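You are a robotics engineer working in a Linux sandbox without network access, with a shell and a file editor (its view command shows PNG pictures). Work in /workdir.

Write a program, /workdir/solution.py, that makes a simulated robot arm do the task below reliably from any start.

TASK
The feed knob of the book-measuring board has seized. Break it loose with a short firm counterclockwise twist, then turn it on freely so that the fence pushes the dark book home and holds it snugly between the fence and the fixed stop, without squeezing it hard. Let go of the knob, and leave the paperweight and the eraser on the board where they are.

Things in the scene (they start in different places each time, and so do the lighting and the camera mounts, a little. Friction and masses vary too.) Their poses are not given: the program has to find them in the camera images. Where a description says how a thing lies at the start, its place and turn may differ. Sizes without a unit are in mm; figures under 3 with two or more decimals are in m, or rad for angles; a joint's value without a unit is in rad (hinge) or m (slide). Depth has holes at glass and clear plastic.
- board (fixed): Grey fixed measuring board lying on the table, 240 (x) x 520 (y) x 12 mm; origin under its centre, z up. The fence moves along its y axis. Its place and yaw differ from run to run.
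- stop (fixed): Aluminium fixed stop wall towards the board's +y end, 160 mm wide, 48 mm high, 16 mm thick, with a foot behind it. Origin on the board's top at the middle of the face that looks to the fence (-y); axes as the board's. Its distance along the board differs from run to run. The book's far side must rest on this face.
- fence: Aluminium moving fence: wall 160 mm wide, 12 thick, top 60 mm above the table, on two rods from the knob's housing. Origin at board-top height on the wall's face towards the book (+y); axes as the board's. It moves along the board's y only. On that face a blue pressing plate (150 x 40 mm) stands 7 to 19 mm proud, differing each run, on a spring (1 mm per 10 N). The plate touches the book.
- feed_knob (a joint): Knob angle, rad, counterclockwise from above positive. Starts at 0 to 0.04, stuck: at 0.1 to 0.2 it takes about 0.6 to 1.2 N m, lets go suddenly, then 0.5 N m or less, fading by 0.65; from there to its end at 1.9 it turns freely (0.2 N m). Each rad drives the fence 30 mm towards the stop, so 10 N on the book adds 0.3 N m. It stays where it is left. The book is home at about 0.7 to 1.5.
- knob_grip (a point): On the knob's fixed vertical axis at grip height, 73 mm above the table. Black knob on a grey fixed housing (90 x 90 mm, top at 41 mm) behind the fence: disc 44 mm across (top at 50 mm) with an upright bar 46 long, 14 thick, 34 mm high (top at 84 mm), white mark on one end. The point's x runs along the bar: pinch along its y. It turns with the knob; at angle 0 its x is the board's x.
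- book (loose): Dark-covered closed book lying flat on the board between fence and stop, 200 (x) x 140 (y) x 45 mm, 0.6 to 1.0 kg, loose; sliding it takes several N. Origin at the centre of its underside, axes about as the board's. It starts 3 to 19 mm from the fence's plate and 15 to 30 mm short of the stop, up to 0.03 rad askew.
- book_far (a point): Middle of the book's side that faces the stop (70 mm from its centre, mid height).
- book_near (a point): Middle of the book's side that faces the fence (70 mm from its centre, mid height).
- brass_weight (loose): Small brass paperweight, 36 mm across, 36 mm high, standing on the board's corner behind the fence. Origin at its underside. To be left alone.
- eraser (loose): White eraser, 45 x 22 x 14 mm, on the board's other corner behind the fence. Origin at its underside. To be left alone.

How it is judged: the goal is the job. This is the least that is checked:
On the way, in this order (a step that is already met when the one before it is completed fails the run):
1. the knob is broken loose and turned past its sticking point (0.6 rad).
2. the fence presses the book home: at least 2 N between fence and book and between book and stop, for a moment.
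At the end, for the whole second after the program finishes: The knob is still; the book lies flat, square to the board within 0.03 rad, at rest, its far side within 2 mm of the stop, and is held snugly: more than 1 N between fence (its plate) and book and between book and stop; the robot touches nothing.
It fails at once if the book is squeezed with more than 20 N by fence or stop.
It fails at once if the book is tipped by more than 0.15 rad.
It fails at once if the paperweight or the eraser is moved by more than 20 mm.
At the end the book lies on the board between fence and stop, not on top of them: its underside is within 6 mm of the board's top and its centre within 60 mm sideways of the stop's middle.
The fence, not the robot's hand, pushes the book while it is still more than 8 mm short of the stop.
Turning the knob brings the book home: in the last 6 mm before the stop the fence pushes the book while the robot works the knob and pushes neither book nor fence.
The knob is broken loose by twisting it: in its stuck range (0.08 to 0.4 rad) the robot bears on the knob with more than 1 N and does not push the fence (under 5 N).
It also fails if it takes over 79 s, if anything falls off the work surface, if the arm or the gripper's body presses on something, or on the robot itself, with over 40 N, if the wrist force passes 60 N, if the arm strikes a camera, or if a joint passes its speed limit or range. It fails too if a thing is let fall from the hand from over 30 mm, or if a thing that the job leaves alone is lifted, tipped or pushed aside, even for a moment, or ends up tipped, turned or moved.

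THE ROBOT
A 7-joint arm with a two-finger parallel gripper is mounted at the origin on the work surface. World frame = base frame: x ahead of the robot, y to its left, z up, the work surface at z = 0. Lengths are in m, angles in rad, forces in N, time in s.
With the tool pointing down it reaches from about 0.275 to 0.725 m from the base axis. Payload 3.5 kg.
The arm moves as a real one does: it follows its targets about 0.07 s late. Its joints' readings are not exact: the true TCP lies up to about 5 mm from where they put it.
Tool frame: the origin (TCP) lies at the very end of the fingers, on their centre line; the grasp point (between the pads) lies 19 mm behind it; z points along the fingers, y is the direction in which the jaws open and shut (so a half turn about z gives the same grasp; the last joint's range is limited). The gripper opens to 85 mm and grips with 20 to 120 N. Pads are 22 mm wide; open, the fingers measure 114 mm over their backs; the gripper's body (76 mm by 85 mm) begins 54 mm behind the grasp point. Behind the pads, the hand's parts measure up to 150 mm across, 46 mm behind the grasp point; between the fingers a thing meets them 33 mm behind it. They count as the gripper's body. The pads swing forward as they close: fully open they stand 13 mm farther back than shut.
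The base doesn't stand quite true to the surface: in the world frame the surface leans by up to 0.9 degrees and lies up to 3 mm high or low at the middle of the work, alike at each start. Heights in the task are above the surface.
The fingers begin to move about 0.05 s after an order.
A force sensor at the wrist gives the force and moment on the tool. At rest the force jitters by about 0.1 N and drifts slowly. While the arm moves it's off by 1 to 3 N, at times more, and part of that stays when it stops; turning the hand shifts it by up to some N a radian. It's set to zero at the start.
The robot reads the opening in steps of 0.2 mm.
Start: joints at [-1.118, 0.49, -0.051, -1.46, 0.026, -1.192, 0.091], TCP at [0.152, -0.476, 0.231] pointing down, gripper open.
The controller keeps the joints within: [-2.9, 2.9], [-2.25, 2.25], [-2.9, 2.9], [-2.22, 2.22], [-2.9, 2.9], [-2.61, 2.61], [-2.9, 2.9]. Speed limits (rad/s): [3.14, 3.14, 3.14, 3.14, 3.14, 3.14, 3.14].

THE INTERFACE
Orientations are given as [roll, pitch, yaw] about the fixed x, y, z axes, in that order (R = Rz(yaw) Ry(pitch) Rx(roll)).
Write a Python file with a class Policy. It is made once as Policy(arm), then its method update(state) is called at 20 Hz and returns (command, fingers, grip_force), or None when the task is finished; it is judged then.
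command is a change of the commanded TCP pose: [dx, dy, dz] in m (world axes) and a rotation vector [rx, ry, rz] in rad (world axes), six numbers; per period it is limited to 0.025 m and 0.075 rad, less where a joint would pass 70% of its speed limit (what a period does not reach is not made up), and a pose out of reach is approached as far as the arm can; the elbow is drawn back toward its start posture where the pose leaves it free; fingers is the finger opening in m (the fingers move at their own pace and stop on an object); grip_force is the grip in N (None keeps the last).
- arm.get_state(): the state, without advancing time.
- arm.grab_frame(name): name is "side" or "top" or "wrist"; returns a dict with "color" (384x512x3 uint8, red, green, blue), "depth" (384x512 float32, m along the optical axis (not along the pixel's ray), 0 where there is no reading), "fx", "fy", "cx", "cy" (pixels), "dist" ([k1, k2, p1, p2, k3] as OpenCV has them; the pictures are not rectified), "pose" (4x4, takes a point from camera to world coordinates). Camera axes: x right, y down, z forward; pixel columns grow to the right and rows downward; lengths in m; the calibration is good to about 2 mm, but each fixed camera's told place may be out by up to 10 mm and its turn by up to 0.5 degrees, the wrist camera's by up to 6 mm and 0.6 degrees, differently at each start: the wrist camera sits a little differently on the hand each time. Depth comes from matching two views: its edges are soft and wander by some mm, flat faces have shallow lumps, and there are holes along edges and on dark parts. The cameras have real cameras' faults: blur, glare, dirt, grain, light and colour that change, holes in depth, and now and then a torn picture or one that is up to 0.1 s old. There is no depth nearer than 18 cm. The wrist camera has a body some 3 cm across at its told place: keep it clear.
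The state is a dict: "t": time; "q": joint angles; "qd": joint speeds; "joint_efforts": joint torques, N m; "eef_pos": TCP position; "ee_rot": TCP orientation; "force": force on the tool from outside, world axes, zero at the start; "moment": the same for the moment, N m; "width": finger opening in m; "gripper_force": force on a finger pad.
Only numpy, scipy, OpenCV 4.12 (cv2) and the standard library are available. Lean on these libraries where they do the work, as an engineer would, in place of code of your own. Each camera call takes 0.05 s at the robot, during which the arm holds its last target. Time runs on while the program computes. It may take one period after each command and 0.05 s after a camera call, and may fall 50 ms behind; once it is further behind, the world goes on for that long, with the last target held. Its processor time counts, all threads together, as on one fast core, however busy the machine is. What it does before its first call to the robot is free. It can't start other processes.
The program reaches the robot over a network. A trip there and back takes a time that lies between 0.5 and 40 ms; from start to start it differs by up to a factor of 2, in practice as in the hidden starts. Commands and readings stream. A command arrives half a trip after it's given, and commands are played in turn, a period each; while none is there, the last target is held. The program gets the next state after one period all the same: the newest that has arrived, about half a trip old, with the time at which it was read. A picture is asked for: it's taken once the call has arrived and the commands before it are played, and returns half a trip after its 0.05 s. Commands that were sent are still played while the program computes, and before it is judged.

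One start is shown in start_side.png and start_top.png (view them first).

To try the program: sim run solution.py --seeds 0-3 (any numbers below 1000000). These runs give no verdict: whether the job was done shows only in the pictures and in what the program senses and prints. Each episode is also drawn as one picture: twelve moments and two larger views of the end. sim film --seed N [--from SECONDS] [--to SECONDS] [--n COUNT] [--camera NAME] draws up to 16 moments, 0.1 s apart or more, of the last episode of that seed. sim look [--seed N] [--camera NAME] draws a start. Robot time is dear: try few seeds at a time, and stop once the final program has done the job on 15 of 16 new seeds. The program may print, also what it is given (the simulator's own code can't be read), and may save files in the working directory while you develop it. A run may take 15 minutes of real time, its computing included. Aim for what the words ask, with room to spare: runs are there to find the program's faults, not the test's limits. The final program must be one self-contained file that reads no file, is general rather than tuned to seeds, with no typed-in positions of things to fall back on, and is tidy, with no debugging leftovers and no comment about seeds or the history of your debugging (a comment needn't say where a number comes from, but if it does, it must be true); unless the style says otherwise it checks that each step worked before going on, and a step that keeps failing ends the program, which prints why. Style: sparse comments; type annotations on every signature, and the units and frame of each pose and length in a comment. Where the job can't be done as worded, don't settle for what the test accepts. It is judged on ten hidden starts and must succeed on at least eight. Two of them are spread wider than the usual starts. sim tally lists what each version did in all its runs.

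```bash
cd /workdir; ls -la; sim --help; sim run --help; python3 -V; nproc
```

View /workdir/start_side.png

View /workdir/start_top.png

```text
total 584
drwxr-xr-x  3 agent agent   4096 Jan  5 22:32 .
drwxr-xr-x 23 root  root    4096 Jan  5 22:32 ..
drwxr-xr-x  2 agent agent   4096 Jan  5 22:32 pics
-rw-r--r--  1 agent agent 313531 Jan  1  1970 start_side.png
-rw-r--r--  1 agent agent 267580 Jan  1  1970 start_top.png
usage: sim [-h] {run,look,film,tally} ...

positional arguments:
  {run,look,film,tally}

options:
  -h, --help            show this help message and exit
usage: sim run [-h] [--seeds SEEDS] [--film] program

positional arguments:
  program

options:
  -h, --help     show this help message and exit
  --seeds SEEDS
  --film
Python 3.13.15
4
```

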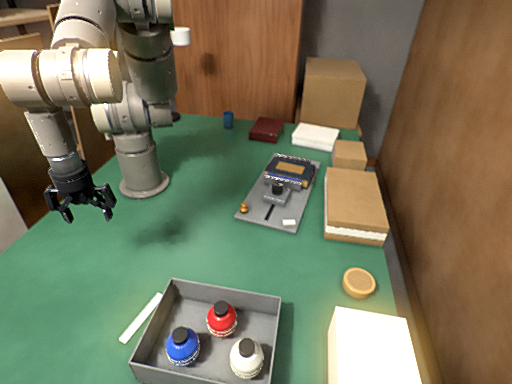

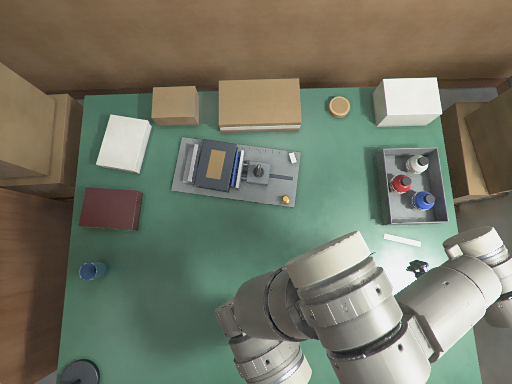

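```bash
cd /workdir; sim look --help; sim film --help; mkdir -p data; cat > probe0.py <<'E'
import numpy as np, pickle, time
class Policy:
    def __init__(self, arm):
        self.arm=arm
    def update(self, s):
        d={n:self.arm.grab_frame(n) for n in ("top","side","wrist")}
        d['s']=s
        np.set_printoptions(precision=4,suppress=True)
        print(s)
        for n in ("top","side","wrist"):
            print(n,{k:v for k,v in d[n].items() if k not in('color','depth')})
        pickle.dump(d,open(f'/workdir/data/p0_{time.time():.2f}.pkl','wb'))
        return None
E
sim run probe0.py --seeds 0-3; ls data pics
```

```text
usage: sim look [-h] [--seed SEED] [--camera CAMERA]

options:
  -h, --help       show this help message and exit
  --seed SEED
  --camera CAMERA
usage: sim film [-h] [--seed SEED] [--from START] [--to STOP] [--n N]
                [--camera CAMERA]

options:
  -h, --help       show this help message and exit
  --seed SEED
  --from START
  --to STOP
  --n N
  --camera CAMERA
seed 0: ran (1.5 s)
  peaks (forces smoothed over 0.04 s; joint_speed as a share of its limit): {'wrist_N': 0.07, 'joint_speed': 0.0}
  printed:
    {'t': 0.0, 'q': array([-1.1176,  0.4899, -0.0489, -1.4666,  0.0267, -1.1923,  0.0911]), 'qd': array([ 0.0004, -0.0006,  0.0005,  0.0002,  0.0007,  0.0011, -0.    ]), 'joint_efforts': array([  0.046 , -75.7727,  -7.6035,  22.7512,  -1.9672,  -0.1569,
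             0.0065]), 'eef_pos': array([ 0.1514, -0.4734,  0.2291]), 'ee_rot': array([-3.1405,  0.0067, -1.2619]), 'force': array([0., 0., 0.]), 'moment': array([-0.0014, -0.0009, -0.0021]), 'gripper_force': 0.0, 'width': 0.0854}
    top {'fx': 292.944, 'fy': 292.98400000000004, 'cx': 257.092, 'cy': 187.996, 'dist': array([-0.033 ,  0.0374,  0.0003, -0.0001, -0.013 ]), 'pose': array([[-0.0282, -0.9768,  0.2122,  0.2766],
           [-0.9996,  0.0264, -0.0118,  0.004 ],
           [ 0.0059, -0.2124, -0.9772,  1.1915],
           [ 0.    ,  0.    ,  0.    ,  1.    ]])}
    side {'fx': 293.384, 'fy': 293.432, 'cx': 256.524, 'cy': 185.292, 'dist': array([-0.0328,  0.0366, -0.0002,  0.    , -0.0126]), 'pose': array([[ 0.9885,  0.0939, -0.1188,  0.6519],
           [ 0.1512, -0.5707,  0.8071, -0.9244],
           [ 0.008 , -0.8158, -0.5783,  0.7317],
           [ 0.    ,  0.    ,  0.    ,  1.    ]])}
    wrist {'fx': 350.5706666666667, 'fy': 351.584, 'cx': 255.5, 'cy': 191.5, 'dist': array([-0.063,  0.06 ,  0.   ,  0.   ,  0.   ]), 'pose': array([[-0.9528, -0.2872, -0.0981,  0.1607],
           [-0.3035,  0.9013,  0.3092, -0.5564],
           [-0.0004,  0.3244, -0.9459,  0.3721],
           [ 0.    ,  0.    ,  0.    ,  1.    ]])}
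seed 1: ran (1.49 s)
  peaks (forces smoothed over 0.04 s; joint_speed as a share of its limit): {'wrist_N': 0.07, 'joint_speed': 0.0}
  printed:
    {'t': 0.0, 'q': array([-1.1176,  0.4899, -0.0489, -1.4666,  0.0267, -1.1922,  0.0911]), 'qd': array([ 0.0005, -0.0003,  0.002 ,  0.0009,  0.0008,  0.0005,  0.0002]), 'joint_efforts': array([  0.047 , -75.7658,  -7.6002,  22.7595,  -1.9611,  -0.1542,
             0.0064]), 'eef_pos': array([ 0.1514, -0.4734,  0.2291]), 'ee_rot': array([-3.1405,  0.0067, -1.2619]), 'force': array([0., 0., 0.]), 'moment': array([ 0.002 , -0.0047,  0.0014]), 'gripper_force': 0.0, 'width': 0.0854}
    top {'fx': 292.944, 'fy': 292.98400000000004, 'cx': 257.092, 'cy': 187.996, 'dist': array([-0.033 ,  0.0374,  0.0003, -0.0001, -0.013 ]), 'pose': array([[-0.0398, -0.9746,  0.2203,  0.2541],
           [-0.9992,  0.0396, -0.005 ,  0.0162],
           [-0.0038, -0.2203, -0.9754,  1.2092],
           [ 0.    ,  0.    ,  0.    ,  1.    ]])}
    side {'fx': 293.384, 'fy': 293.432, 'cx': 256.524, 'cy': 185.292, 'dist': array([-0.0328,  0.0366, -0.0002,  0.    , -0.0126]), 'pose': array([[ 0.9914,  0.0587, -0.1168,  0.6516],
           [ 0.1289, -0.5885,  0.7982, -0.9104],
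           [-0.0219, -0.8064, -0.591 ,  0.7465],
           [ 0.    ,  0.    ,  0.    ,  1.    ]])}
    wrist {'fx': 350.5706666666667, 'fy': 351.584, 'cx': 255.5, 'cy': 191.5, 'dist': array([-0.063,  0.06 ,  0.   ,  0.   ,  0.   ]), 'pose': array([[-0.9528, -0.2872, -0.0981,  0.1607],
           [-0.3035,  0.9013,  0.3092, -0.5564],
           [-0.0003,  0.3244, -0.9459,  0.3721],
           [ 0.    ,  0.    ,  0.    ,  1.    ]])}
seed 2: ran (1.49 s)
  peaks (forces smoothed over 0.04 s; joint_speed as a share of its limit): {'wrist_N': 0.07, 'joint_speed': 0.0}
  printed:
    {'t': 0.0, 'q': array([-1.1176,  0.4899, -0.0489, -1.4666,  0.0267, -1.1922,  0.0911]), 'qd': array([ 0.0016, -0.    ,  0.0017, -0.0003,  0.0007,  0.0001, -0.0001]), 'joint_efforts': array([  0.0459, -75.7722,  -7.6105,  22.7512,  -1.9653,  -0.1564,
            -0.001 ]), 'eef_pos': array([ 0.1514, -0.4734,  0.2291]), 'ee_rot': array([-3.1405,  0.0067, -1.2619]), 'force': array([0., 0., 0.]), 'moment': array([ 0.0005,  0.0027, -0.0015]), 'gripper_force': 0.0, 'width': 0.0854}
    top {'fx': 292.944, 'fy': 292.98400000000004, 'cx': 257.092, 'cy': 187.996, 'dist': array([-0.033 ,  0.0374,  0.0003, -0.0001, -0.013 ]), 'pose': array([[-0.1045, -0.9705,  0.2174,  0.269 ],
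           [-0.9945,  0.0999, -0.0321,  0.0313],
           [ 0.0094, -0.2195, -0.9756,  1.2189],
           [ 0.    ,  0.    ,  0.    ,  1.    ]])}
    side {'fx': 293.384, 'fy': 293.432, 'cx': 256.524, 'cy': 185.292, 'dist': array([-0.0328,  0.0366, -0.0002,  0.    , -0.0126]), 'pose': array([[ 0.9896,  0.1009, -0.1026,  0.6489],
           [ 0.1429, -0.6036,  0.7844, -0.9038],
           [ 0.0172, -0.7909, -0.6117,  0.7689],
           [ 0.    ,  0.    ,  0.    ,  1.    ]])}
    wrist {'fx': 350.5706666666667, 'fy': 351.584, 'cx': 255.5, 'cy': 191.5, 'dist': array([-0.063,  0.06 ,  0.   ,  0.   ,  0.   ]), 'pose': array([[-0.9528, -0.2872, -0.0981,  0.1607],
           [-0.3035,  0.9013,  0.3092, -0.5564],
           [-0.0003,  0.3244, -0.9459,  0.3721],
           [ 0.    ,  0.    ,  0.    ,  1.    ]])}
seed 3: ran (1.49 s)
  peaks (forces smoothed over 0.04 s; joint_speed as a share of its limit): {'wrist_N': 0.07, 'joint_speed': 0.0}
  printed:
    {'t': 0.0, 'q': array([-1.1176,  0.4899, -0.0489, -1.4666,  0.0267, -1.1922,  0.0911]), 'qd': array([ 0.0012,  0.0002,  0.001 , -0.0002,  0.0003, -0.0006, -0.0002]), 'joint_efforts': array([  0.0529, -75.7692,  -7.6069,  22.7448,  -1.9655,  -0.1524,
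             0.0078]), 'eef_pos': array([ 0.1514, -0.4734,  0.2291]), 'ee_rot': array([-3.1405,  0.0067, -1.2619]), 'force': array([0., 0., 0.]), 'moment': array([-0.0014, -0.0019, -0.0029]), 'gripper_force': 0.0, 'width': 0.0854}
    top {'fx': 292.944, 'fy': 292.98400000000004, 'cx': 257.092, 'cy': 187.996, 'dist': array([-0.033 ,  0.0374,  0.0003, -0.0001, -0.013 ]), 'pose': array([[ 0.0232, -0.9823,  0.1859,  0.2816],
           [-0.9997, -0.0237, -0.0004,  0.0148],
           [ 0.0048, -0.1859, -0.9826,  1.2192],
           [ 0.    ,  0.    ,  0.    ,  1.    ]])}
    side {'fx': 293.384, 'fy': 293.432, 'cx': 256.524, 'cy': 185.292, 'dist': array([-0.0328,  0.0366, -0.0002,  0.    , -0.0126]), 'pose': array([[ 0.9893,  0.0945, -0.1111,  0.6314],
           [ 0.1455, -0.5825,  0.7997, -0.8967],
           [ 0.0108, -0.8073, -0.59  ,  0.734 ],
           [ 0.    ,  0.    ,  0.    ,  1.    ]])}
    wrist {'fx': 350.5706666666667, 'fy': 351.584, 'cx': 255.5, 'cy': 191.5, 'dist': array([-0.063,  0.06 ,  0.   ,  0.   ,  0.   ]), 'pose': array([[-0.9528, -0.2872, -0.0981,  0.1607],
           [-0.3035,  0.9013,  0.3092, -0.5564],
           [-0.0003,  0.3244, -0.9459,  0.3721],
           [ 0.    ,  0.    ,  0.    ,  1.    ]])}
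4 run
data:
p0_1799188363.71.pkl
p0_1799188363.73.pkl
p0_1799188363.84.pkl

pics:
```

```bash
cd /workdir; for s in 1 2 3 4 5 6 7 8 9 10 11 12; do sim look --seed $s --camera top; done; ls . pics; sim tally
```

```text
picture: /workdir/pics/look_1.png
picture: /workdir/pics/look_2.png
picture: /workdir/pics/look_3.png
picture: /workdir/pics/look_4.png
picture: /workdir/pics/look_5.png
picture: /workdir/pics/look_6.png
picture: /workdir/pics/look_7.png
picture: /workdir/pics/look_8.png
picture: /workdir/pics/look_9.png
picture: /workdir/pics/look_10.png
picture: /workdir/pics/look_11.png
picture: /workdir/pics/look_12.png
.:
data
pics
probe0.py
start_side.png
start_top.png

pics:
look_1.png
look_10.png
look_11.png
look_12.png
look_2.png
look_3.png
look_4.png
look_5.png
look_6.png
look_7.png
look_8.png
look_9.png
version 1, probe0.py: 4 runs, on seeds 0-3; peak wrist force 0 N, highest fall 0 mm, largest shift of a thing to be left alone 0 mm
The program as it stands hasn't run.
```

```bash
cd /workdir; python3 -c "
import cv2,numpy as np
im=[cv2.imread(f'pics/look_{i}.png') for i in range(1,13)]
print(im[0].shape)
cv2.imwrite('m.png',np.vstack([np.hstack(im[i*3:i*3+3]) for i in range(4)]))
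"; python3 -c "import matplotlib"
```

View /workdir/m.png

```text
(384, 512, 3)
Traceback (most recent call last):
  File "<string>", line 1, in <module>
    import matplotlib
ModuleNotFoundError: No module named 'matplotlib'
```

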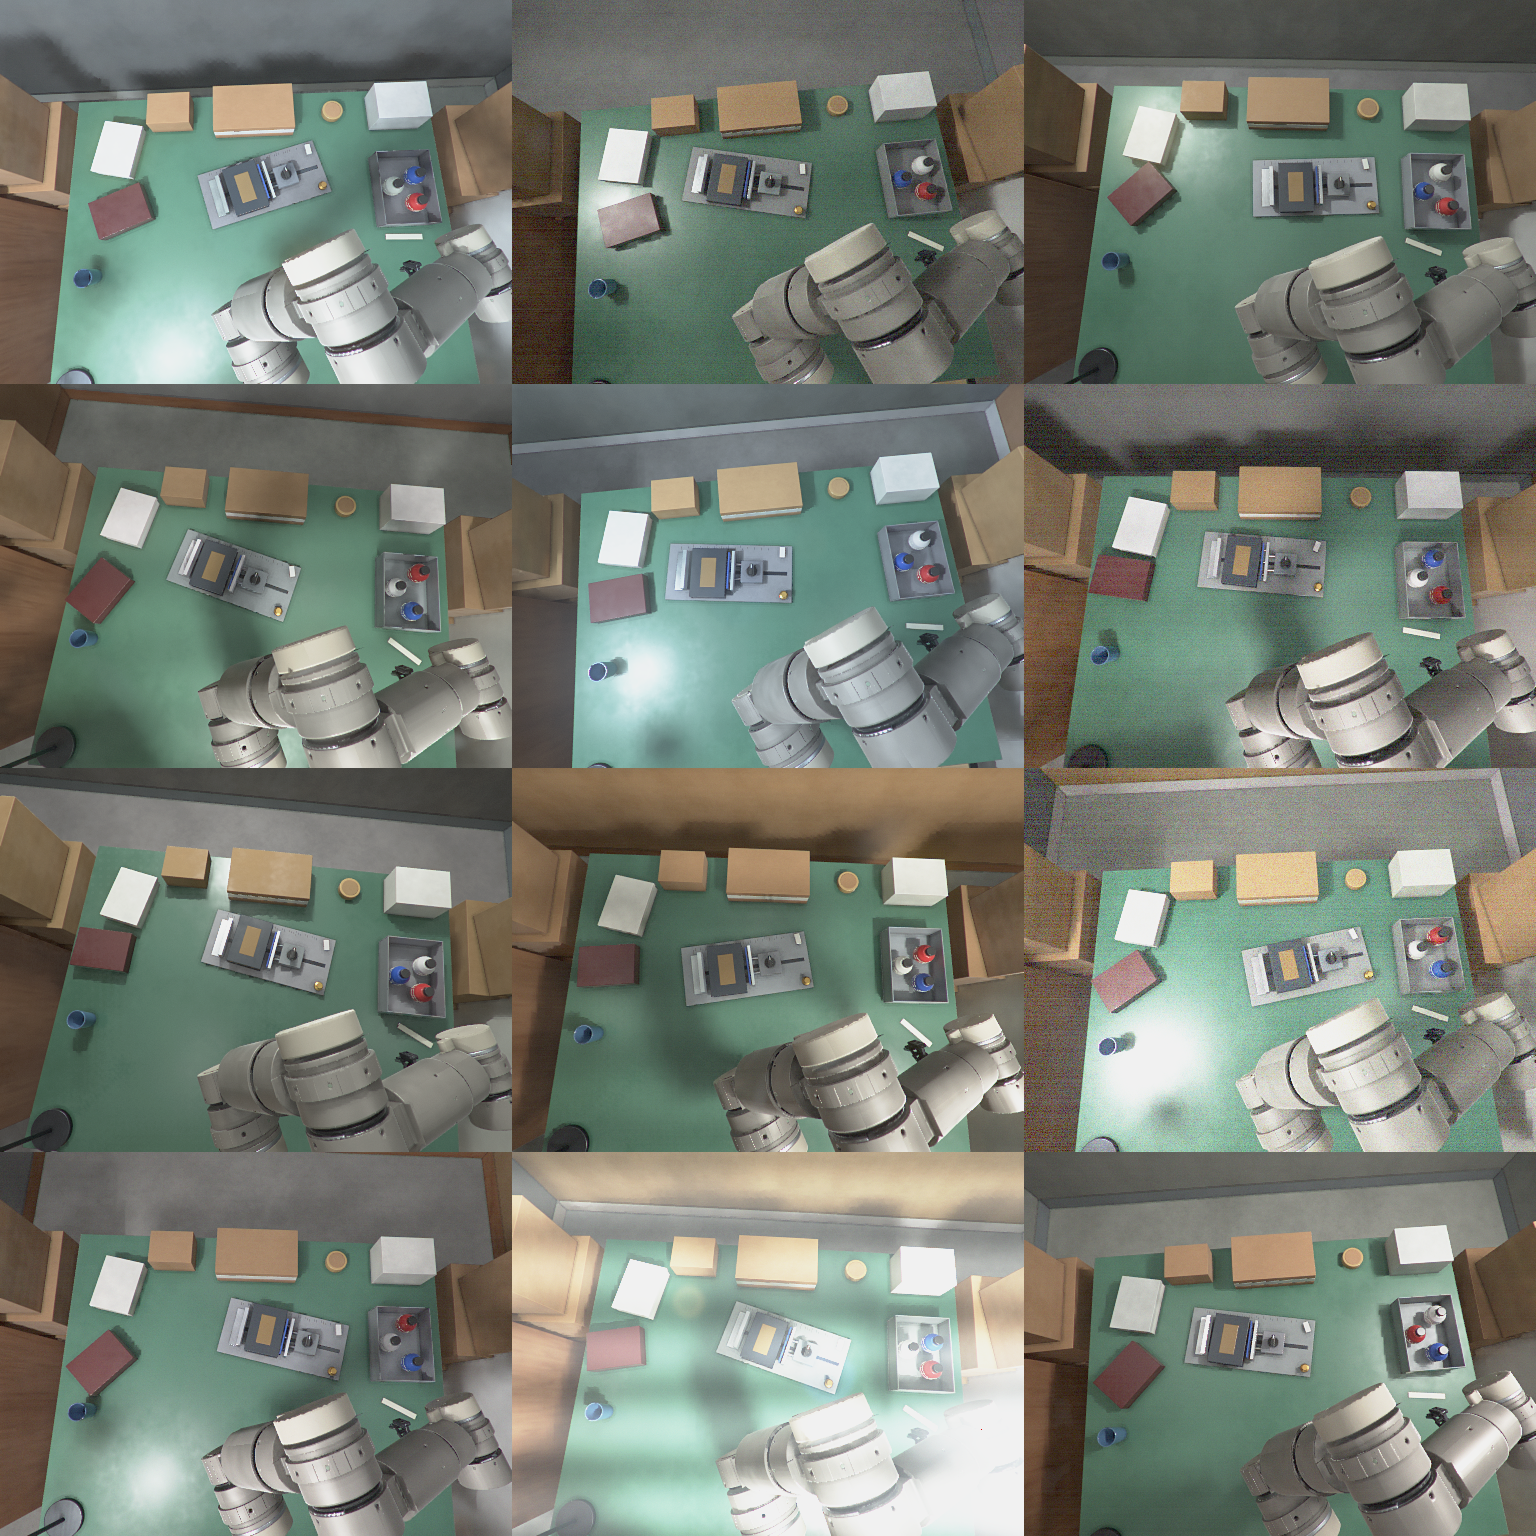

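```bash
cd /workdir; cat > util.py <<'E'
import numpy as np, cv2, pickle, glob
def cloud(f):
    h,w=f['depth'].shape
    K=np.array([[f['fx'],0,f['cx']],[0,f['fy'],f['cy']],[0,0,1]])
    uv=np.stack(np.meshgrid(np.arange(w),np.arange(h)),-1).reshape(-1,1,2).astype(np.float32)
    r=cv2.undistortPoints(uv,K,np.array(f['dist'])).reshape(h,w,2)
    p=np.dstack([r,np.ones((h,w))])*f['depth'][...,None]
    return p@f['pose'][:3,:3].T+f['pose'][:3,3]
def hcol(z,valid,lo=-0.02,hi=0.1):
    c=cv2.applyColorMap(np.clip((np.nan_to_num(z)-lo)/(hi-lo)*255,0,255).astype(np.uint8),cv2.COLORMAP_TURBO)
    c[~valid]=0
    return c
E
python3 -c "
from util import *
rows=[]
for p in sorted(glob.glob('data/p0*')):
    d=pickle.load(open(p,'rb'));f=d['top'];P=cloud(f)
    a=f['color'][100:260,140:400,::-1];b=hcol(P[...,2],f['depth']>0)[100:260,140:400]
    rows.append(cv2.resize(np.hstack([a,b]),None,fx=3,fy=3,interpolation=cv2.INTER_NEAREST))
cv2.imwrite('m.png',np.vstack(rows))
f=d['wrist'];P=cloud(f);g=d['side'];Q=cloud(g)
cv2.imwrite('m2.png',np.vstack([np.hstack([f['color'][...,::-1],hcol(P[...,2],f['depth']>0)]),np.hstack([g['color'][...,::-1],hcol(Q[...,2],g['depth']>0)])]))
"
```

View /workdir/m.png

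View /workdir/m2.png

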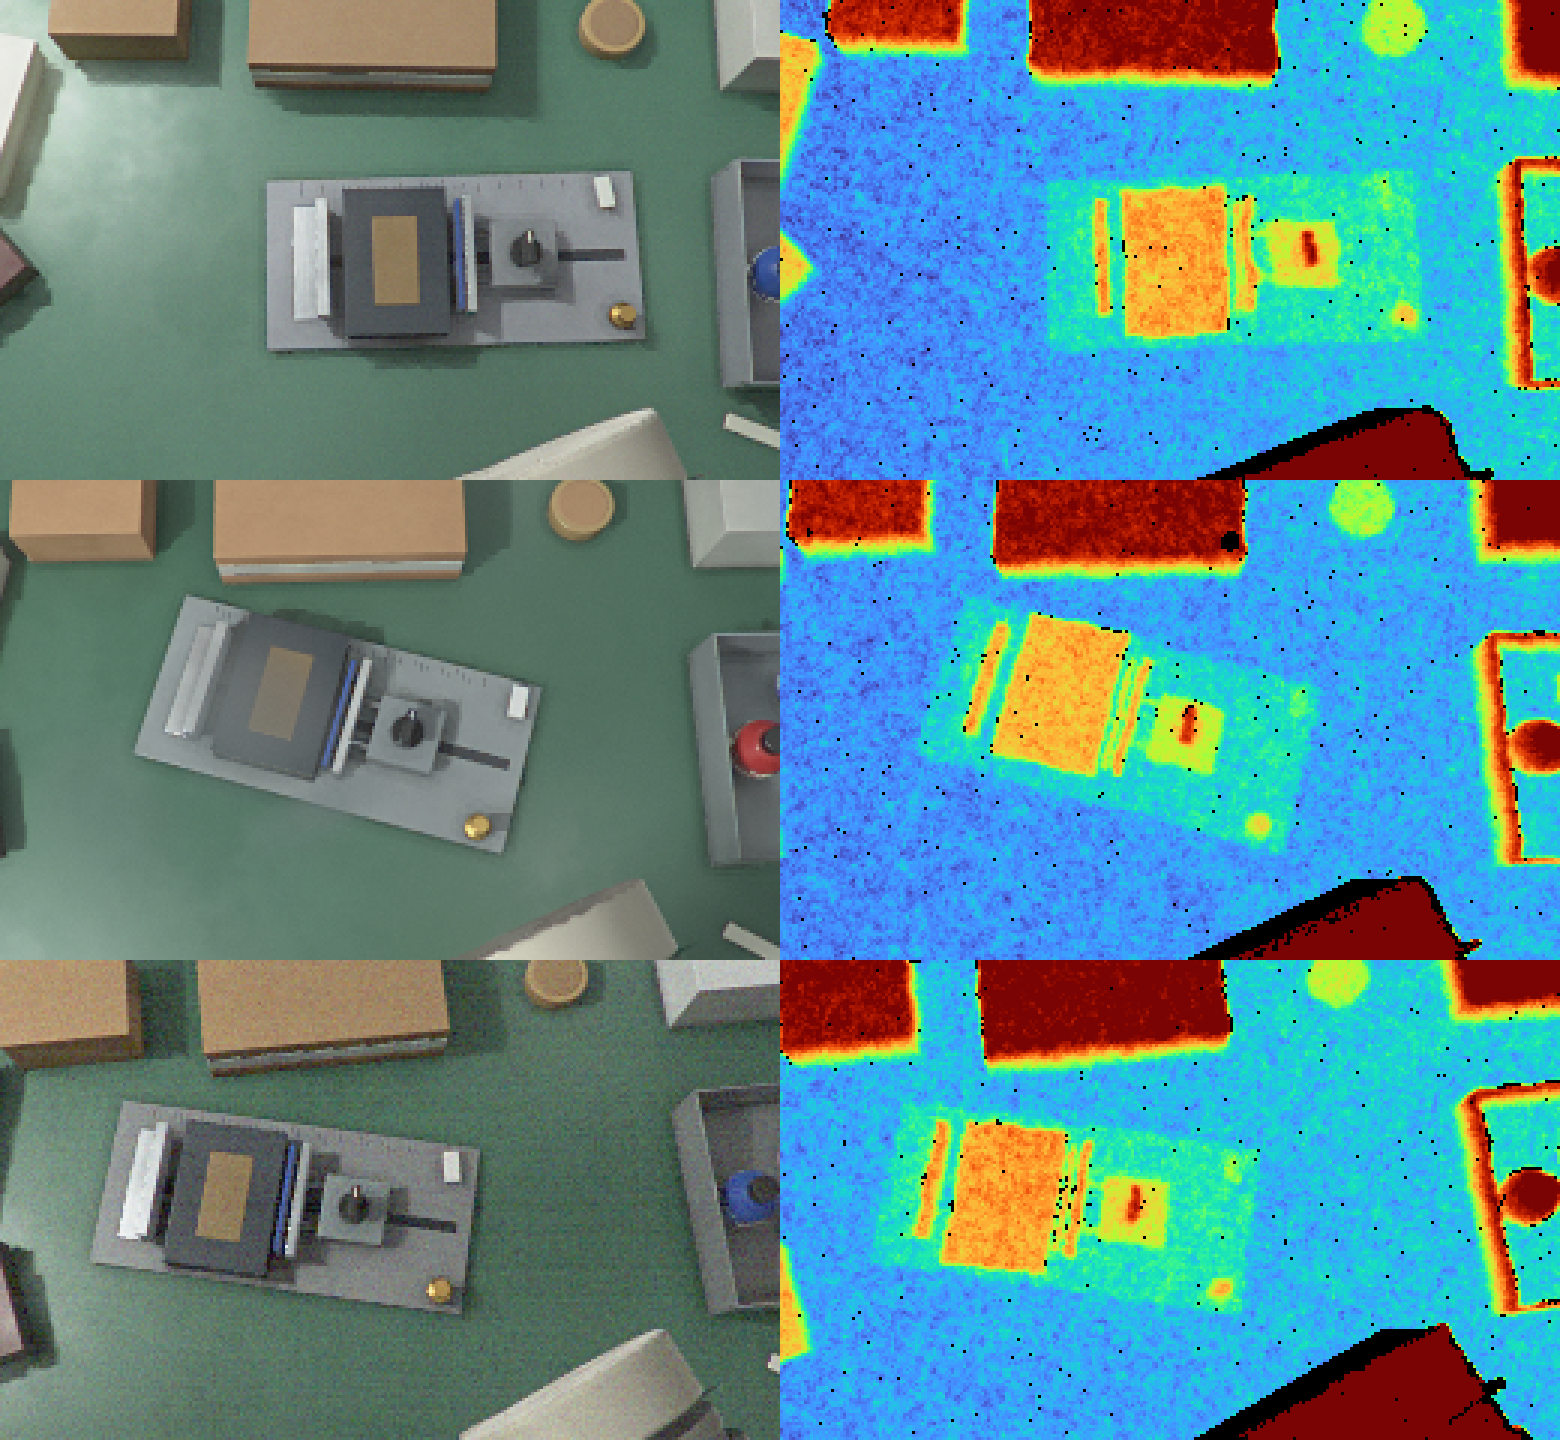

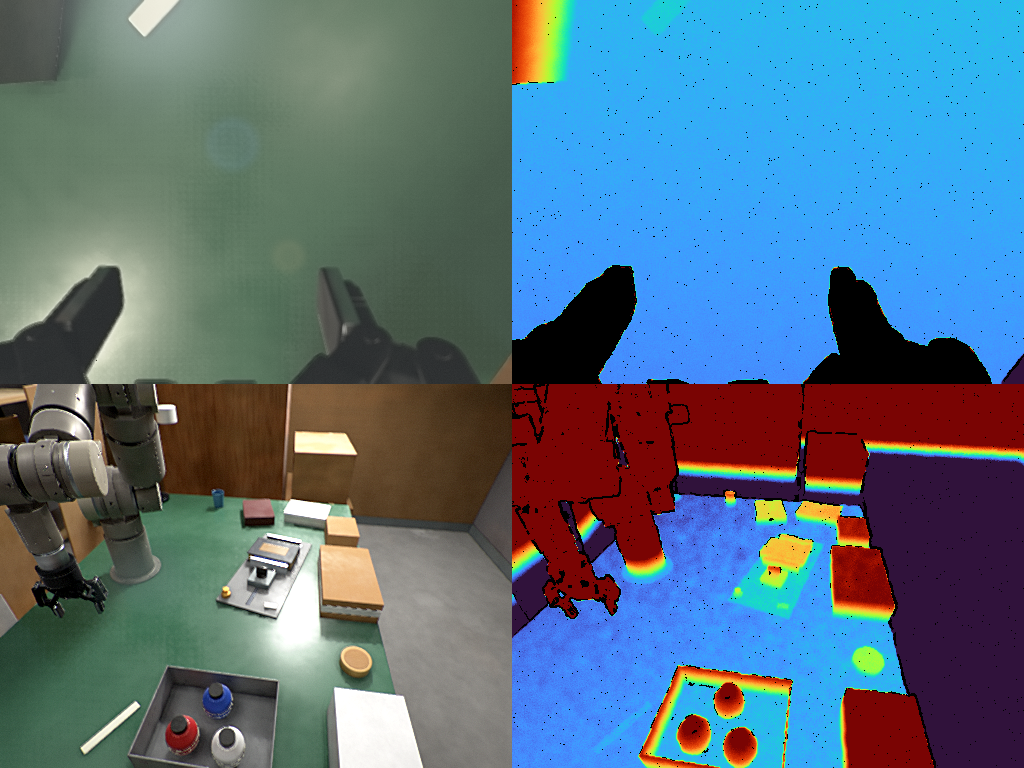

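```bash
cd /workdir; cat > loc.py <<'E'
from util import *
from scipy import ndimage
import time
def plane(P):
    p=P[(P[:,0]>.2)&(P[:,0]<.8)&(abs(P[:,1])<.5)&(abs(P[:,2])<.04)][::3]
    A=np.c_[p[:,:2],np.ones(len(p))];keep=np.ones(len(p),bool)
    for tol in (.015,.01,.007,.005,.005,.005):
        c=np.linalg.lstsq(A[keep],p[keep,2],rcond=None)[0];keep=abs(A@c-p[:,2])<tol
    return c
def hmap(xy,h,lo,shape,cell):
    ij=np.round((xy-lo)/cell).astype(int);ok=((ij>=0)&(ij<shape)).all(1)
    k=ij[ok,0]*shape[1]+ij[ok,1];n=np.bincount(k,minlength=shape[0]*shape[1]).reshape(shape)
    s=np.bincount(k,h[ok],shape[0]*shape[1]).reshape(shape)/np.maximum(n,1)
    idx=ndimage.distance_transform_edt(n==0,return_distances=False,return_indices=True)
    return s[tuple(idx)].astype(np.float32),n>0
def model(x,y):
    h=np.full(x.shape,np.nan,np.float32)
    h[(abs(x)<.11)&(y>-.1)&(y<.055)]=.012
    h[(abs(x)<.045)&(abs(y)<.045)]=.041
    h[np.hypot(x,y)<.022]=.05
    h[(abs(x)<.023)&(abs(y)<.007)]=.084
    b=(y>.13)&(y<.22)
    h[b&(abs(x)<.12)]=.012
    h[b&(abs(x)<.1)]=.057
    h[(abs(x)>.125)&(abs(x)<.14)&(y>-.1)&(y<.22)]=0
    return h
def locate(f):
    P=cloud(f)[f['depth']>0];c=plane(P);h=P[:,2]-P[:,:2]@c[:2]-c[2]
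    ok=h<.2;lo=np.array([-.05,-.75]);cell=.005
    H,_=hmap(P[ok,:2],np.clip(h[ok],0,.1),lo,(220,300),cell)
    r=54;gx,gy=np.mgrid[-r:r+1,-r:r+1]*cell;res=[]
    for yaw in np.arange(-np.pi,np.pi,.04):
        cs,sn=np.cos(yaw),np.sin(yaw);T=model(cs*gx+sn*gy,-sn*gx+cs*gy);M=np.isfinite(T).astype(np.float32)
        S=cv2.matchTemplate(H,np.nan_to_num(T),cv2.TM_SQDIFF,mask=M)/M.sum()
        i=np.unravel_index(S.argmin(),S.shape);res.append((np.sqrt(S[i]),yaw,*(lo+(np.array(i)+r)*cell)))
    res=np.array(res);b=res[res[:,0].argmin()]
    return b,c,res[abs(res[:,1]-b[1])>.4,0].min()
if __name__=='__main__':
  ims=[]
  for p in sorted(glob.glob('data/p0*')):
    f=pickle.load(open(p,'rb'))['top'];t=time.process_time();b,c,o=locate(f);print(b,c,o,time.process_time()-t)
E
python3 loc.py
cat util.py <(sed -e '/^from util/d' -e '/^if __name__/,$d' loc.py) > probe1.py; cat >> probe1.py <<'E'
from scipy.spatial.transform import Rotation as Ro
import os
class Policy:
    def __init__(s,arm): s.arm=arm;s.g=s.run()
    def update(s,st):
        s.st=st;return next(s.g,None)
    def move(s,p,yaw,v=.3):
        R=Ro.from_euler('xyz',[np.pi,0,yaw]);d=np.r_[p-s.p,(R*s.R.inv()).as_rotvec()]
        n=int(max(np.linalg.norm(d[:3])/v,np.linalg.norm(d[3:])/1.,.3)*1.6/.05)
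        for a in np.diff((1-np.cos(np.linspace(0,np.pi,n+1)))/2): yield d*a,.085,None
        s.p=p;s.R=R
        for i in range(8): yield np.zeros(6),.085,None
        print(s.st['t'],s.st['eef_pos']-p,s.st['ee_rot'],yaw,s.st['q'],s.st['force'],s.st['moment'])
    def run(s):
        np.set_printoptions(precision=4,suppress=True,linewidth=200)
        s.p=s.st['eef_pos'];s.R=Ro.from_euler('xyz',s.st['ee_rot'])
        f=s.arm.grab_frame('top');b,c,o=locate(f);print(b,c,o)
        D={'top':f,'b':b,'w':[]};yaw=b[1];k=np.r_[b[2:],0];ex=np.array([np.cos(yaw),np.sin(yaw),0]);ey=np.array([-ex[1],ex[0],0]);ez=np.array([0,0,1.])
        for p,y in ((k+.14*ey-.02*ex+.22*ez,yaw),(k-.03*ex+.16*ez,yaw),(k+.16*ez,yaw),(k+.16*ez,yaw+1.5)):
            yield from s.move(p,y)
            D['w'].append(([s.arm.grab_frame('wrist') for i in range(3)],s.st))
        pickle.dump(D,open(f'/workdir/data/p1_{time.time():.4f}.pkl','wb'))
E
```

```text
[ 0.00629356  0.09840735  0.53       -0.22      ] [ 0.0021519  -0.01458777  0.00532736] 0.015473650768399239 0.7086850440000001
[ 0.00655938 -0.34159265  0.545      -0.085     ] [ 0.00288631 -0.00590575  0.00309812] 0.015607292763888836 0.6813618050000001
[ 0.006325   -0.22159265  0.55       -0.01      ] [ 0.00899913 -0.00692935  0.00456061] 0.015326887369155884 0.6672438619999999
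```

```bash
cd /workdir; sim run probe1.py --seeds 6; sim run probe1.py --seeds 11; python3 -c "
from util import *
for n,p in enumerate(sorted(glob.glob('data/p1*'))):
    d=pickle.load(open(p,'rb'));rows=[]
    for fs,st in d['w']:
        f=fs[0];P=cloud(f)
        rows.append(np.hstack([f['color'][...,::-1],hcol(P[...,2],f['depth']>0)]))
    cv2.imwrite(f'm{n}.png',np.vstack(rows))
"
```

View /workdir/m0.png

View /workdir/m1.png

```text
seed 6: ran (11.77 s, 0.57 s of it while the program computed)
  peaks (forces smoothed over 0.04 s; joint_speed as a share of its limit): {'wrist_N': 1.95, 'joint_speed': 0.29}
  printed:
    [ 0.0061 -0.0616  0.565  -0.025 ] [ 0.0059 -0.0151  0.0002] 0.015616931952536106
    4.8333 [ 0.0001 -0.0033  0.0023] [ 3.1401 -0.0069 -0.0625] -0.06159265358979038 [ 0.1625  0.5548  0.2307 -1.3495 -0.1318 -1.2462  0.4636] [-5.5397 -1.1619 -0.1488] [-0.0154  0.169  -0.1232]
    6.225 [ 0.0001 -0.0028  0.0023] [ 3.1406 -0.0069 -0.0621] -0.06159265358979038 [ 0.0022  0.5882  0.0866 -1.5009 -0.0576 -1.0482  0.1648] [-5.4945 -1.1466  0.1062] [-0.0155  0.1656 -0.1193]
    7.275 [-0.0005 -0.0036  0.0019] [ 3.14   -0.0056 -0.063 ] -0.06159265358979038 [-0.0044  0.6519  0.0917 -1.3838 -0.0649 -1.1034  0.1604] [-5.4046 -1.1301 -0.1545] [-0.0144  0.1744 -0.1214]
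    10.275 [ 0.0001 -0.0031  0.0022] [ 3.1405 -0.0066  1.4375] 1.4384073464102096 [-0.0976  0.6149  0.2325 -1.4368 -0.1425 -1.1042 -1.28  ] [-5.5407 -7.5251  0.0884] [-0.2248  0.1634 -0.3269]
seed 6 drawn, picture: /workdir/pics/film_5_6.png
1 run
seed 11: ran (11.03 s, 0.55 s of it while the program computed)
  peaks (forces smoothed over 0.04 s; joint_speed as a share of its limit): {'wrist_N': 1.82, 'joint_speed': 0.29}
  printed:
    [ 0.0063 -0.2616  0.475  -0.14  ] [-0.0002 -0.01    0.0023] 0.015912968665361404
    4.1083 [ 0.0001 -0.0034  0.0023] [ 3.1401 -0.0069 -0.2627] -0.26159265358979056 [ 0.0157  0.4151  0.1355 -1.5881 -0.0645 -1.1368  0.4294] [1.9085 0.5665 0.1903] [0.0151 0.0089 0.0051]
    5.5 [ 0.0001 -0.0028  0.0023] [ 3.1406 -0.0068 -0.262 ] -0.26159265358979056 [-0.166   0.4777 -0.009  -1.7113  0.0032 -0.9459  0.0862] [1.9982 0.737  0.026 ] [0.0139 0.011  0.0108]
    6.5417 [-0.0005 -0.0034  0.0021] [ 3.1401 -0.006  -0.2629] -0.26159265358979056 [-0.173   0.5379 -0.0087 -1.6074  0.0029 -0.9905  0.0809] [ 1.8387  0.8621 -0.1718] [0.0135 0.0146 0.0079]
    9.5333 [ 0.0001 -0.0031  0.0022] [ 3.1405 -0.0066  1.2375] 1.2384073464102094 [-0.2759  0.4966  0.1326 -1.6576 -0.0679 -0.9899 -1.3596] [1.9639 3.812  0.0974] [-0.0102  0.0065 -0.0179]
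seed 11 drawn, picture: /workdir/pics/film_6_11.png
1 run
```

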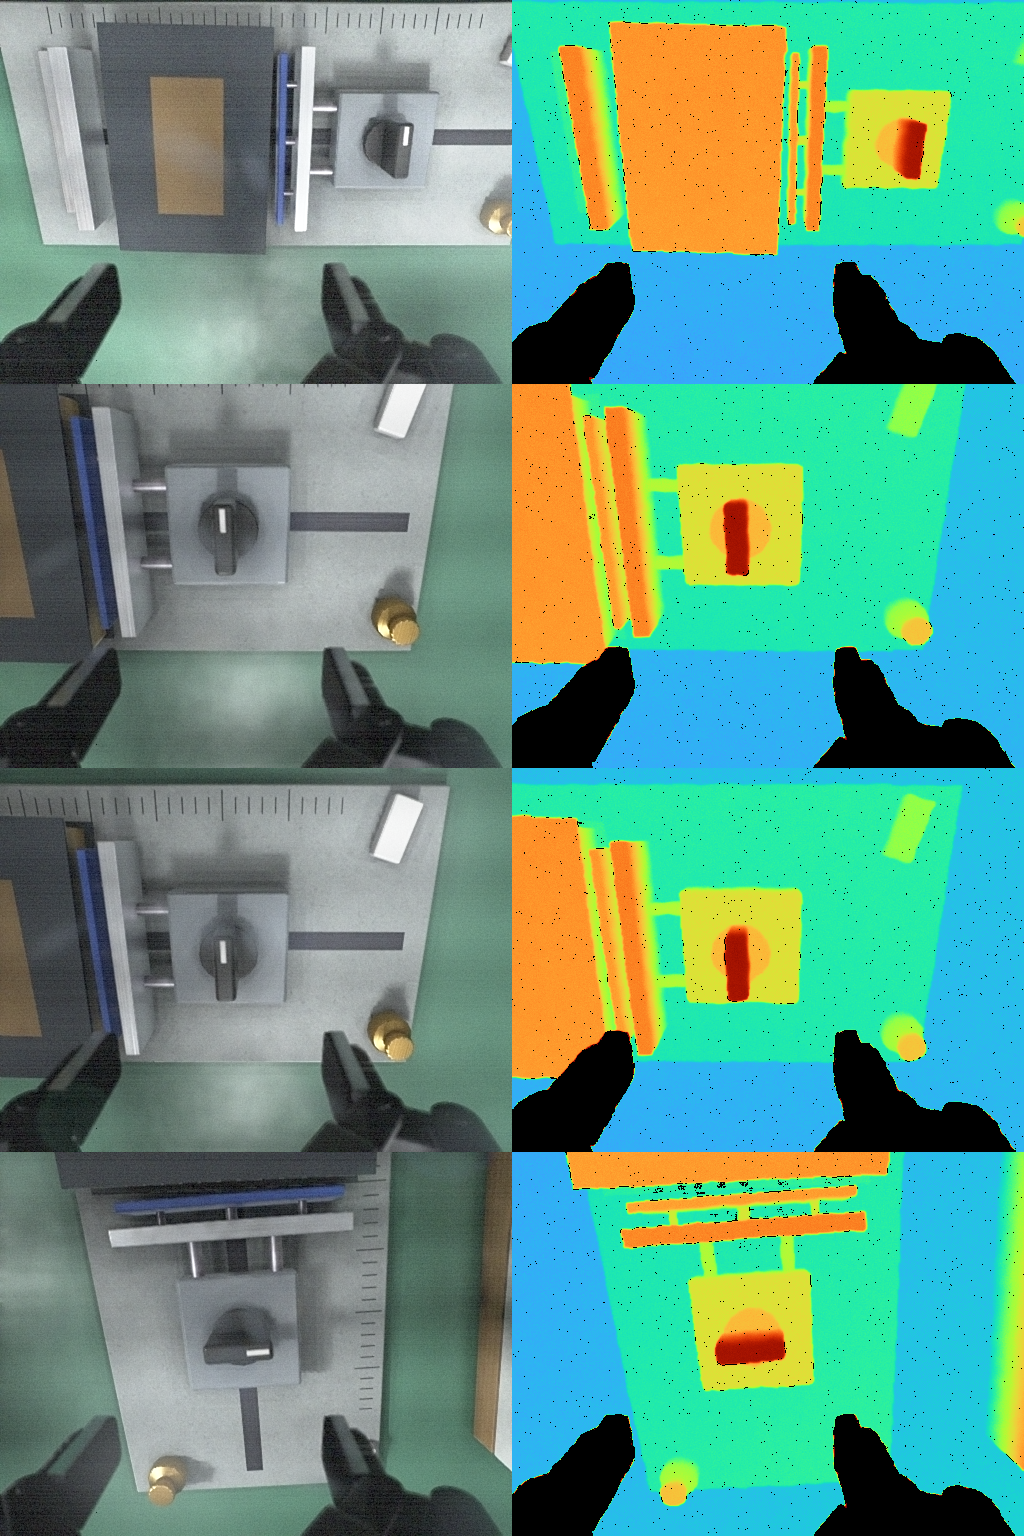

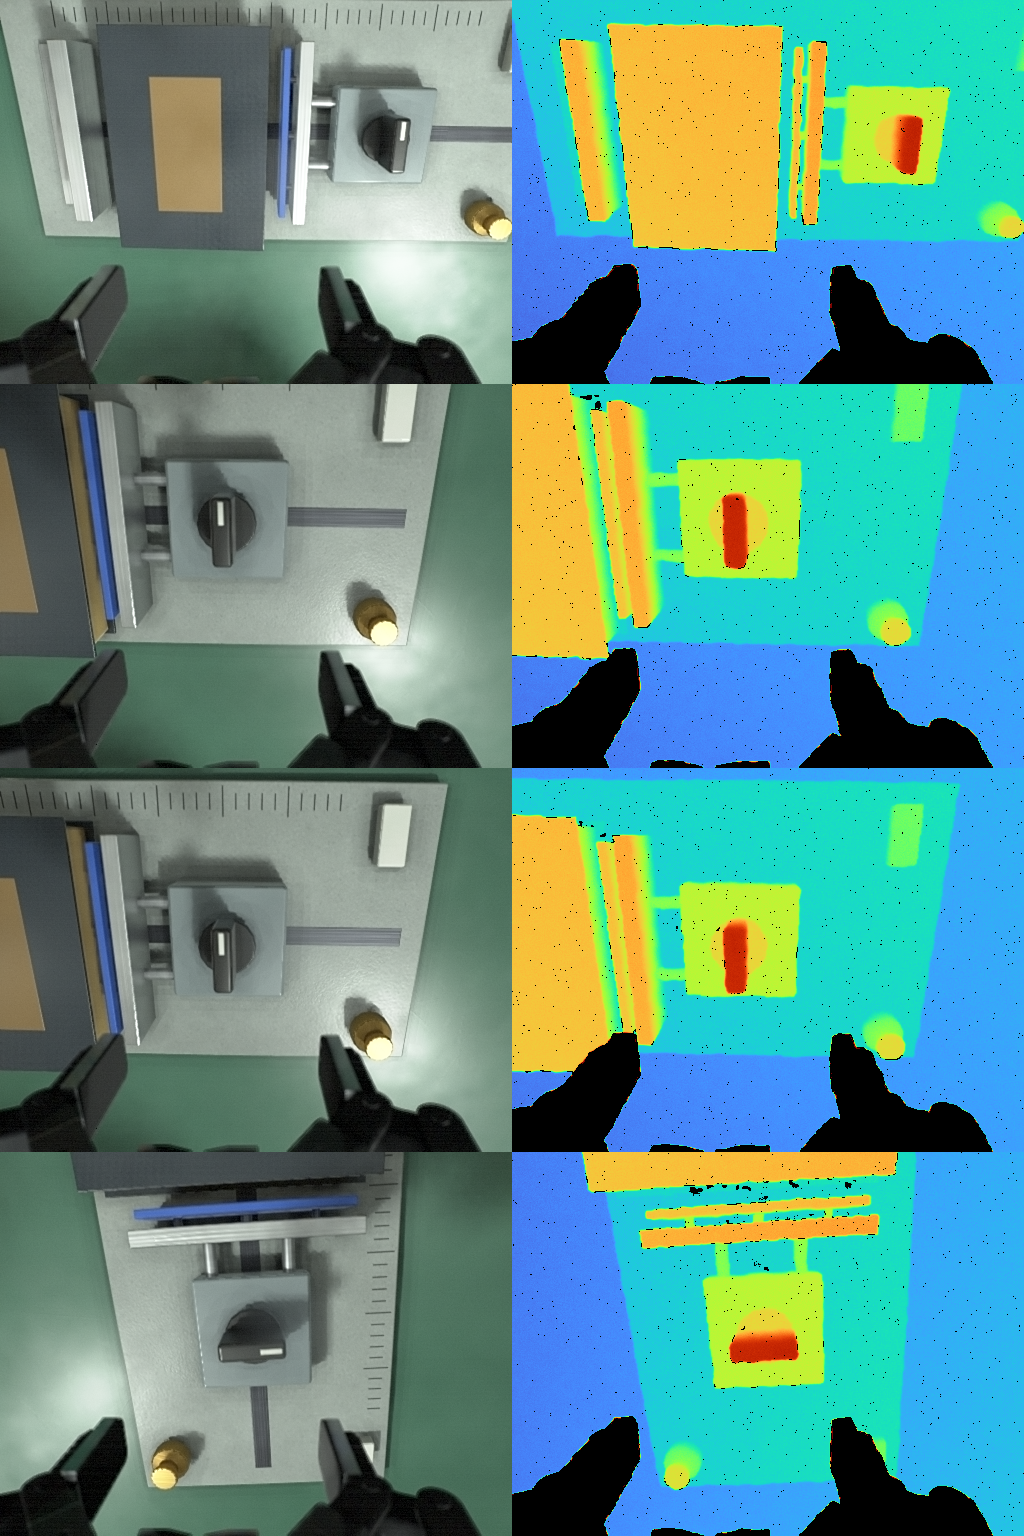

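```bash
cd /workdir; cat > an1.py <<'E'
from util import *
from scipy.spatial.transform import Rotation as Ro
np.set_printoptions(precision=4,suppress=True,linewidth=200)
for n,p in enumerate(sorted(glob.glob('data/p1*'))):
    d=pickle.load(open(p,'rb'));b=d['b'];yaw=b[1];R=Ro.from_euler('z',yaw).as_matrix();k=np.r_[b[2:],0]
    for j,(fs,st) in enumerate(d['w']):
      for f in fs:
        P=(cloud(f)[f['depth']>0]-k)@R
        q=P[(abs(P[:,0])<.105)&(P[:,1]>-.11)&(P[:,1]<.055)&(abs(P[:,:2]).max(1)>.06)]
        A=np.c_[q[:,:2],np.ones(len(q))];c=np.array([0,0,np.median(q[:,2])])
        for tol in (.006,.003,.002):
            keep=abs(A@c-q[:,2])<tol;c=np.linalg.lstsq(A[keep],q[keep,2],rcond=None)[0]
        h=P[:,2]-P[:,:2]@c[:2]-c[2]+.012
        out=[]
        for H,r in((.041,.06),(.05,.032),(.084,.04)):
            m=(abs(h-H)<.003)&(abs(P[:,:2]).max(1)<r);x=P[m,:2]
            lo,hi=np.percentile(x,[1,99],axis=0);out+=[(lo+hi)*500,(hi-lo)*1000,round(np.median(h[m])*1000,1)]
        print(j,c,*[np.round(o,1) for o in out])
      if j==0:
        m=(abs(P[:,0])<.04)&(abs(P[:,0])>.01)
        im=np.zeros((400,1600,3),np.uint8)
        for y,z in zip(P[m,1],h[m]):
            u=int((y+.06)*4000);v=int(390-z*4000)
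            if 0<=u<1600 and 0<=v<400: im[v,u]=255
        for y in np.arange(-.05,.34,.01): cv2.line(im,(int((y+.06)*4000),380),(int((y+.06)*4000),399),(0,0,255) if round(y*100)%5 else (0,255,0))
        cv2.imwrite(f'pr{n}.png',im)
cv2.imwrite('m.png',np.vstack([cv2.imread('pr0.png'),cv2.imread('pr1.png')]))
E
python3 an1.py
```

View /workdir/m.png

```text
0 [ 0.0087 -0.0016  0.0217] [5.1 2.6] [86.  86.5] 40.9 [-0.9  1. ] [55.2 44. ] 49.9 [4.6 2.6] [42.3 12.4] 83.6
0 [ 0.0086 -0.0012  0.0217] [4.9 2.6] [86.3 86.5] 40.8 [-1.2  0.9] [55.3 43.6] 50.0 [4.1 2.5] [43.  12.6] 83.5
0 [ 0.0086 -0.002   0.0217] [5.1 2.7] [85.7 86.4] 40.9 [-0.7  1.1] [54.3 43.7] 49.9 [4.4 2.9] [42.8 12.4] 83.5
1 [ 0.0088 -0.0041  0.0223] [3.9 0.4] [86.1 86.1] 40.9 [-0.3  0.4] [49.2 41.5] 50.0 [3.8 0.5] [42.6 12.2] 83.6
1 [ 0.0089 -0.0037  0.0223] [3.8 0.5] [86.4 85.9] 40.9 [-2.2  0.7] [51.  40.8] 50.0 [3.7 0.6] [42.7 12.5] 83.7
1 [ 0.0087 -0.004   0.0223] [3.8 0.2] [86.4 85.7] 40.9 [-2.2  0.2] [50.6 41.5] 50.0 [3.7 0.6] [42.7 12.5] 83.7
2 [ 0.009  -0.004   0.0223] [ 4.5 -0. ] [85.7 86.2] 40.9 [3.5 0.2] [43.2 41.2] 50.0 [4.2 0.1] [42.7 12.5] 83.6
2 [ 0.009  -0.0038  0.0223] [ 4.4 -0. ] [86.4 85.8] 40.9 [2.1 0.4] [45.  41.4] 49.9 [4.1 0. ] [42.6 12.7] 83.7
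2 [ 0.0091 -0.0037  0.0223] [ 4.5 -0.1] [86.2 86.1] 40.9 [ 0.5 -0.2] [47.9 41.5] 49.9 [4.  0.1] [42.1 12.3] 83.6
3 [ 0.0097 -0.0096  0.0223] [6.1 1. ] [85.9 86.3] 40.9 [3.  0.4] [52.1 42.7] 49.9 [5.5 1.1] [41.7 12.3] 83.6
3 [ 0.0097 -0.0097  0.0223] [6.1 1.1] [85.8 86.1] 40.9 [5.6 0.1] [47.1 42.2] 49.9 [5.5 1.2] [41.9 12.6] 83.6
3 [ 0.0096 -0.0095  0.0223] [6.1 1.1] [86.  85.9] 40.9 [1.4 0.4] [48.1 42.2] 49.9 [5.5 1. ] [41.7 12.2] 83.6
0 [ 0.0112 -0.0128  0.0168] [8.7 3.2] [86.1 86.6] 40.8 [3.1 1.8] [54.5 41.8] 49.9 [8.5 4. ] [42.5 12.6] 83.6
0 [ 0.0111 -0.013   0.0168] [8.7 3.4] [85.9 86.4] 40.9 [5.1 2. ] [51.5 41.8] 50.0 [8.4 4. ] [42.6 13. ] 83.6
0 [ 0.0111 -0.0127  0.0168] [8.6 3.4] [86.3 86.5] 40.9 [3.6 2. ] [54.9 41.9] 49.9 [8.5 4.1] [42.6 12.6] 83.5
1 [ 0.0117 -0.015   0.0159] [8.  1.8] [85.8 86.5] 40.9 [2.1 2.4] [54. 41.] 50.0 [7.5 2.2] [43.6 12.4] 83.8
1 [ 0.0117 -0.015   0.0159] [8.1 1.8] [85.7 86.2] 40.9 [5.2 2.4] [46.3 41.3] 50.0 [7.6 2.2] [43.2 12.7] 83.7
1 [ 0.0117 -0.0149  0.0159] [8.1 1.9] [85.7 86.3] 40.9 [3.3 2.3] [47.7 41.3] 49.9 [7.6 2.1] [43.  12.8] 83.8
2 [ 0.0117 -0.0145  0.0158] [8.3 1.7] [86.6 86.1] 40.9 [2.2 2.3] [53.5 40.7] 49.9 [7.7 2. ] [42.7 12.7] 83.7
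2 [ 0.0118 -0.0145  0.0158] [8.4 1.4] [86.1 86.2] 40.9 [-0.  2.] [58.8 41.4] 49.9 [7.8 2.2] [43.1 12.2] 83.7
2 [ 0.0115 -0.0148  0.0158] [8.4 1.7] [86.1 86.2] 40.9 [-0.1  2. ] [58.9 41.1] 49.9 [7.7 2.1] [42.6 12.4] 83.7
3 [ 0.0231 -0.009   0.0157] [15.9 -1. ] [86.1 86.6] 40.9 [ 9.5 -1.4] [43.8 41. ] 50.0 [14.7 -1. ] [42.2 12.7] 83.8
3 [ 0.0234 -0.0088  0.0157] [15.9 -1. ] [86.1 86.3] 40.9 [11.5 -1.5] [39.9 41.2] 50.0 [14.7 -0.8] [41.8 12.8] 83.8
3 [ 0.0233 -0.0087  0.0157] [15.9 -0.9] [86.2 86.2] 40.9 [10.1 -1.6] [42.4 41.9] 50.0 [14.9 -0.8] [41.6 12.4] 83.8
```

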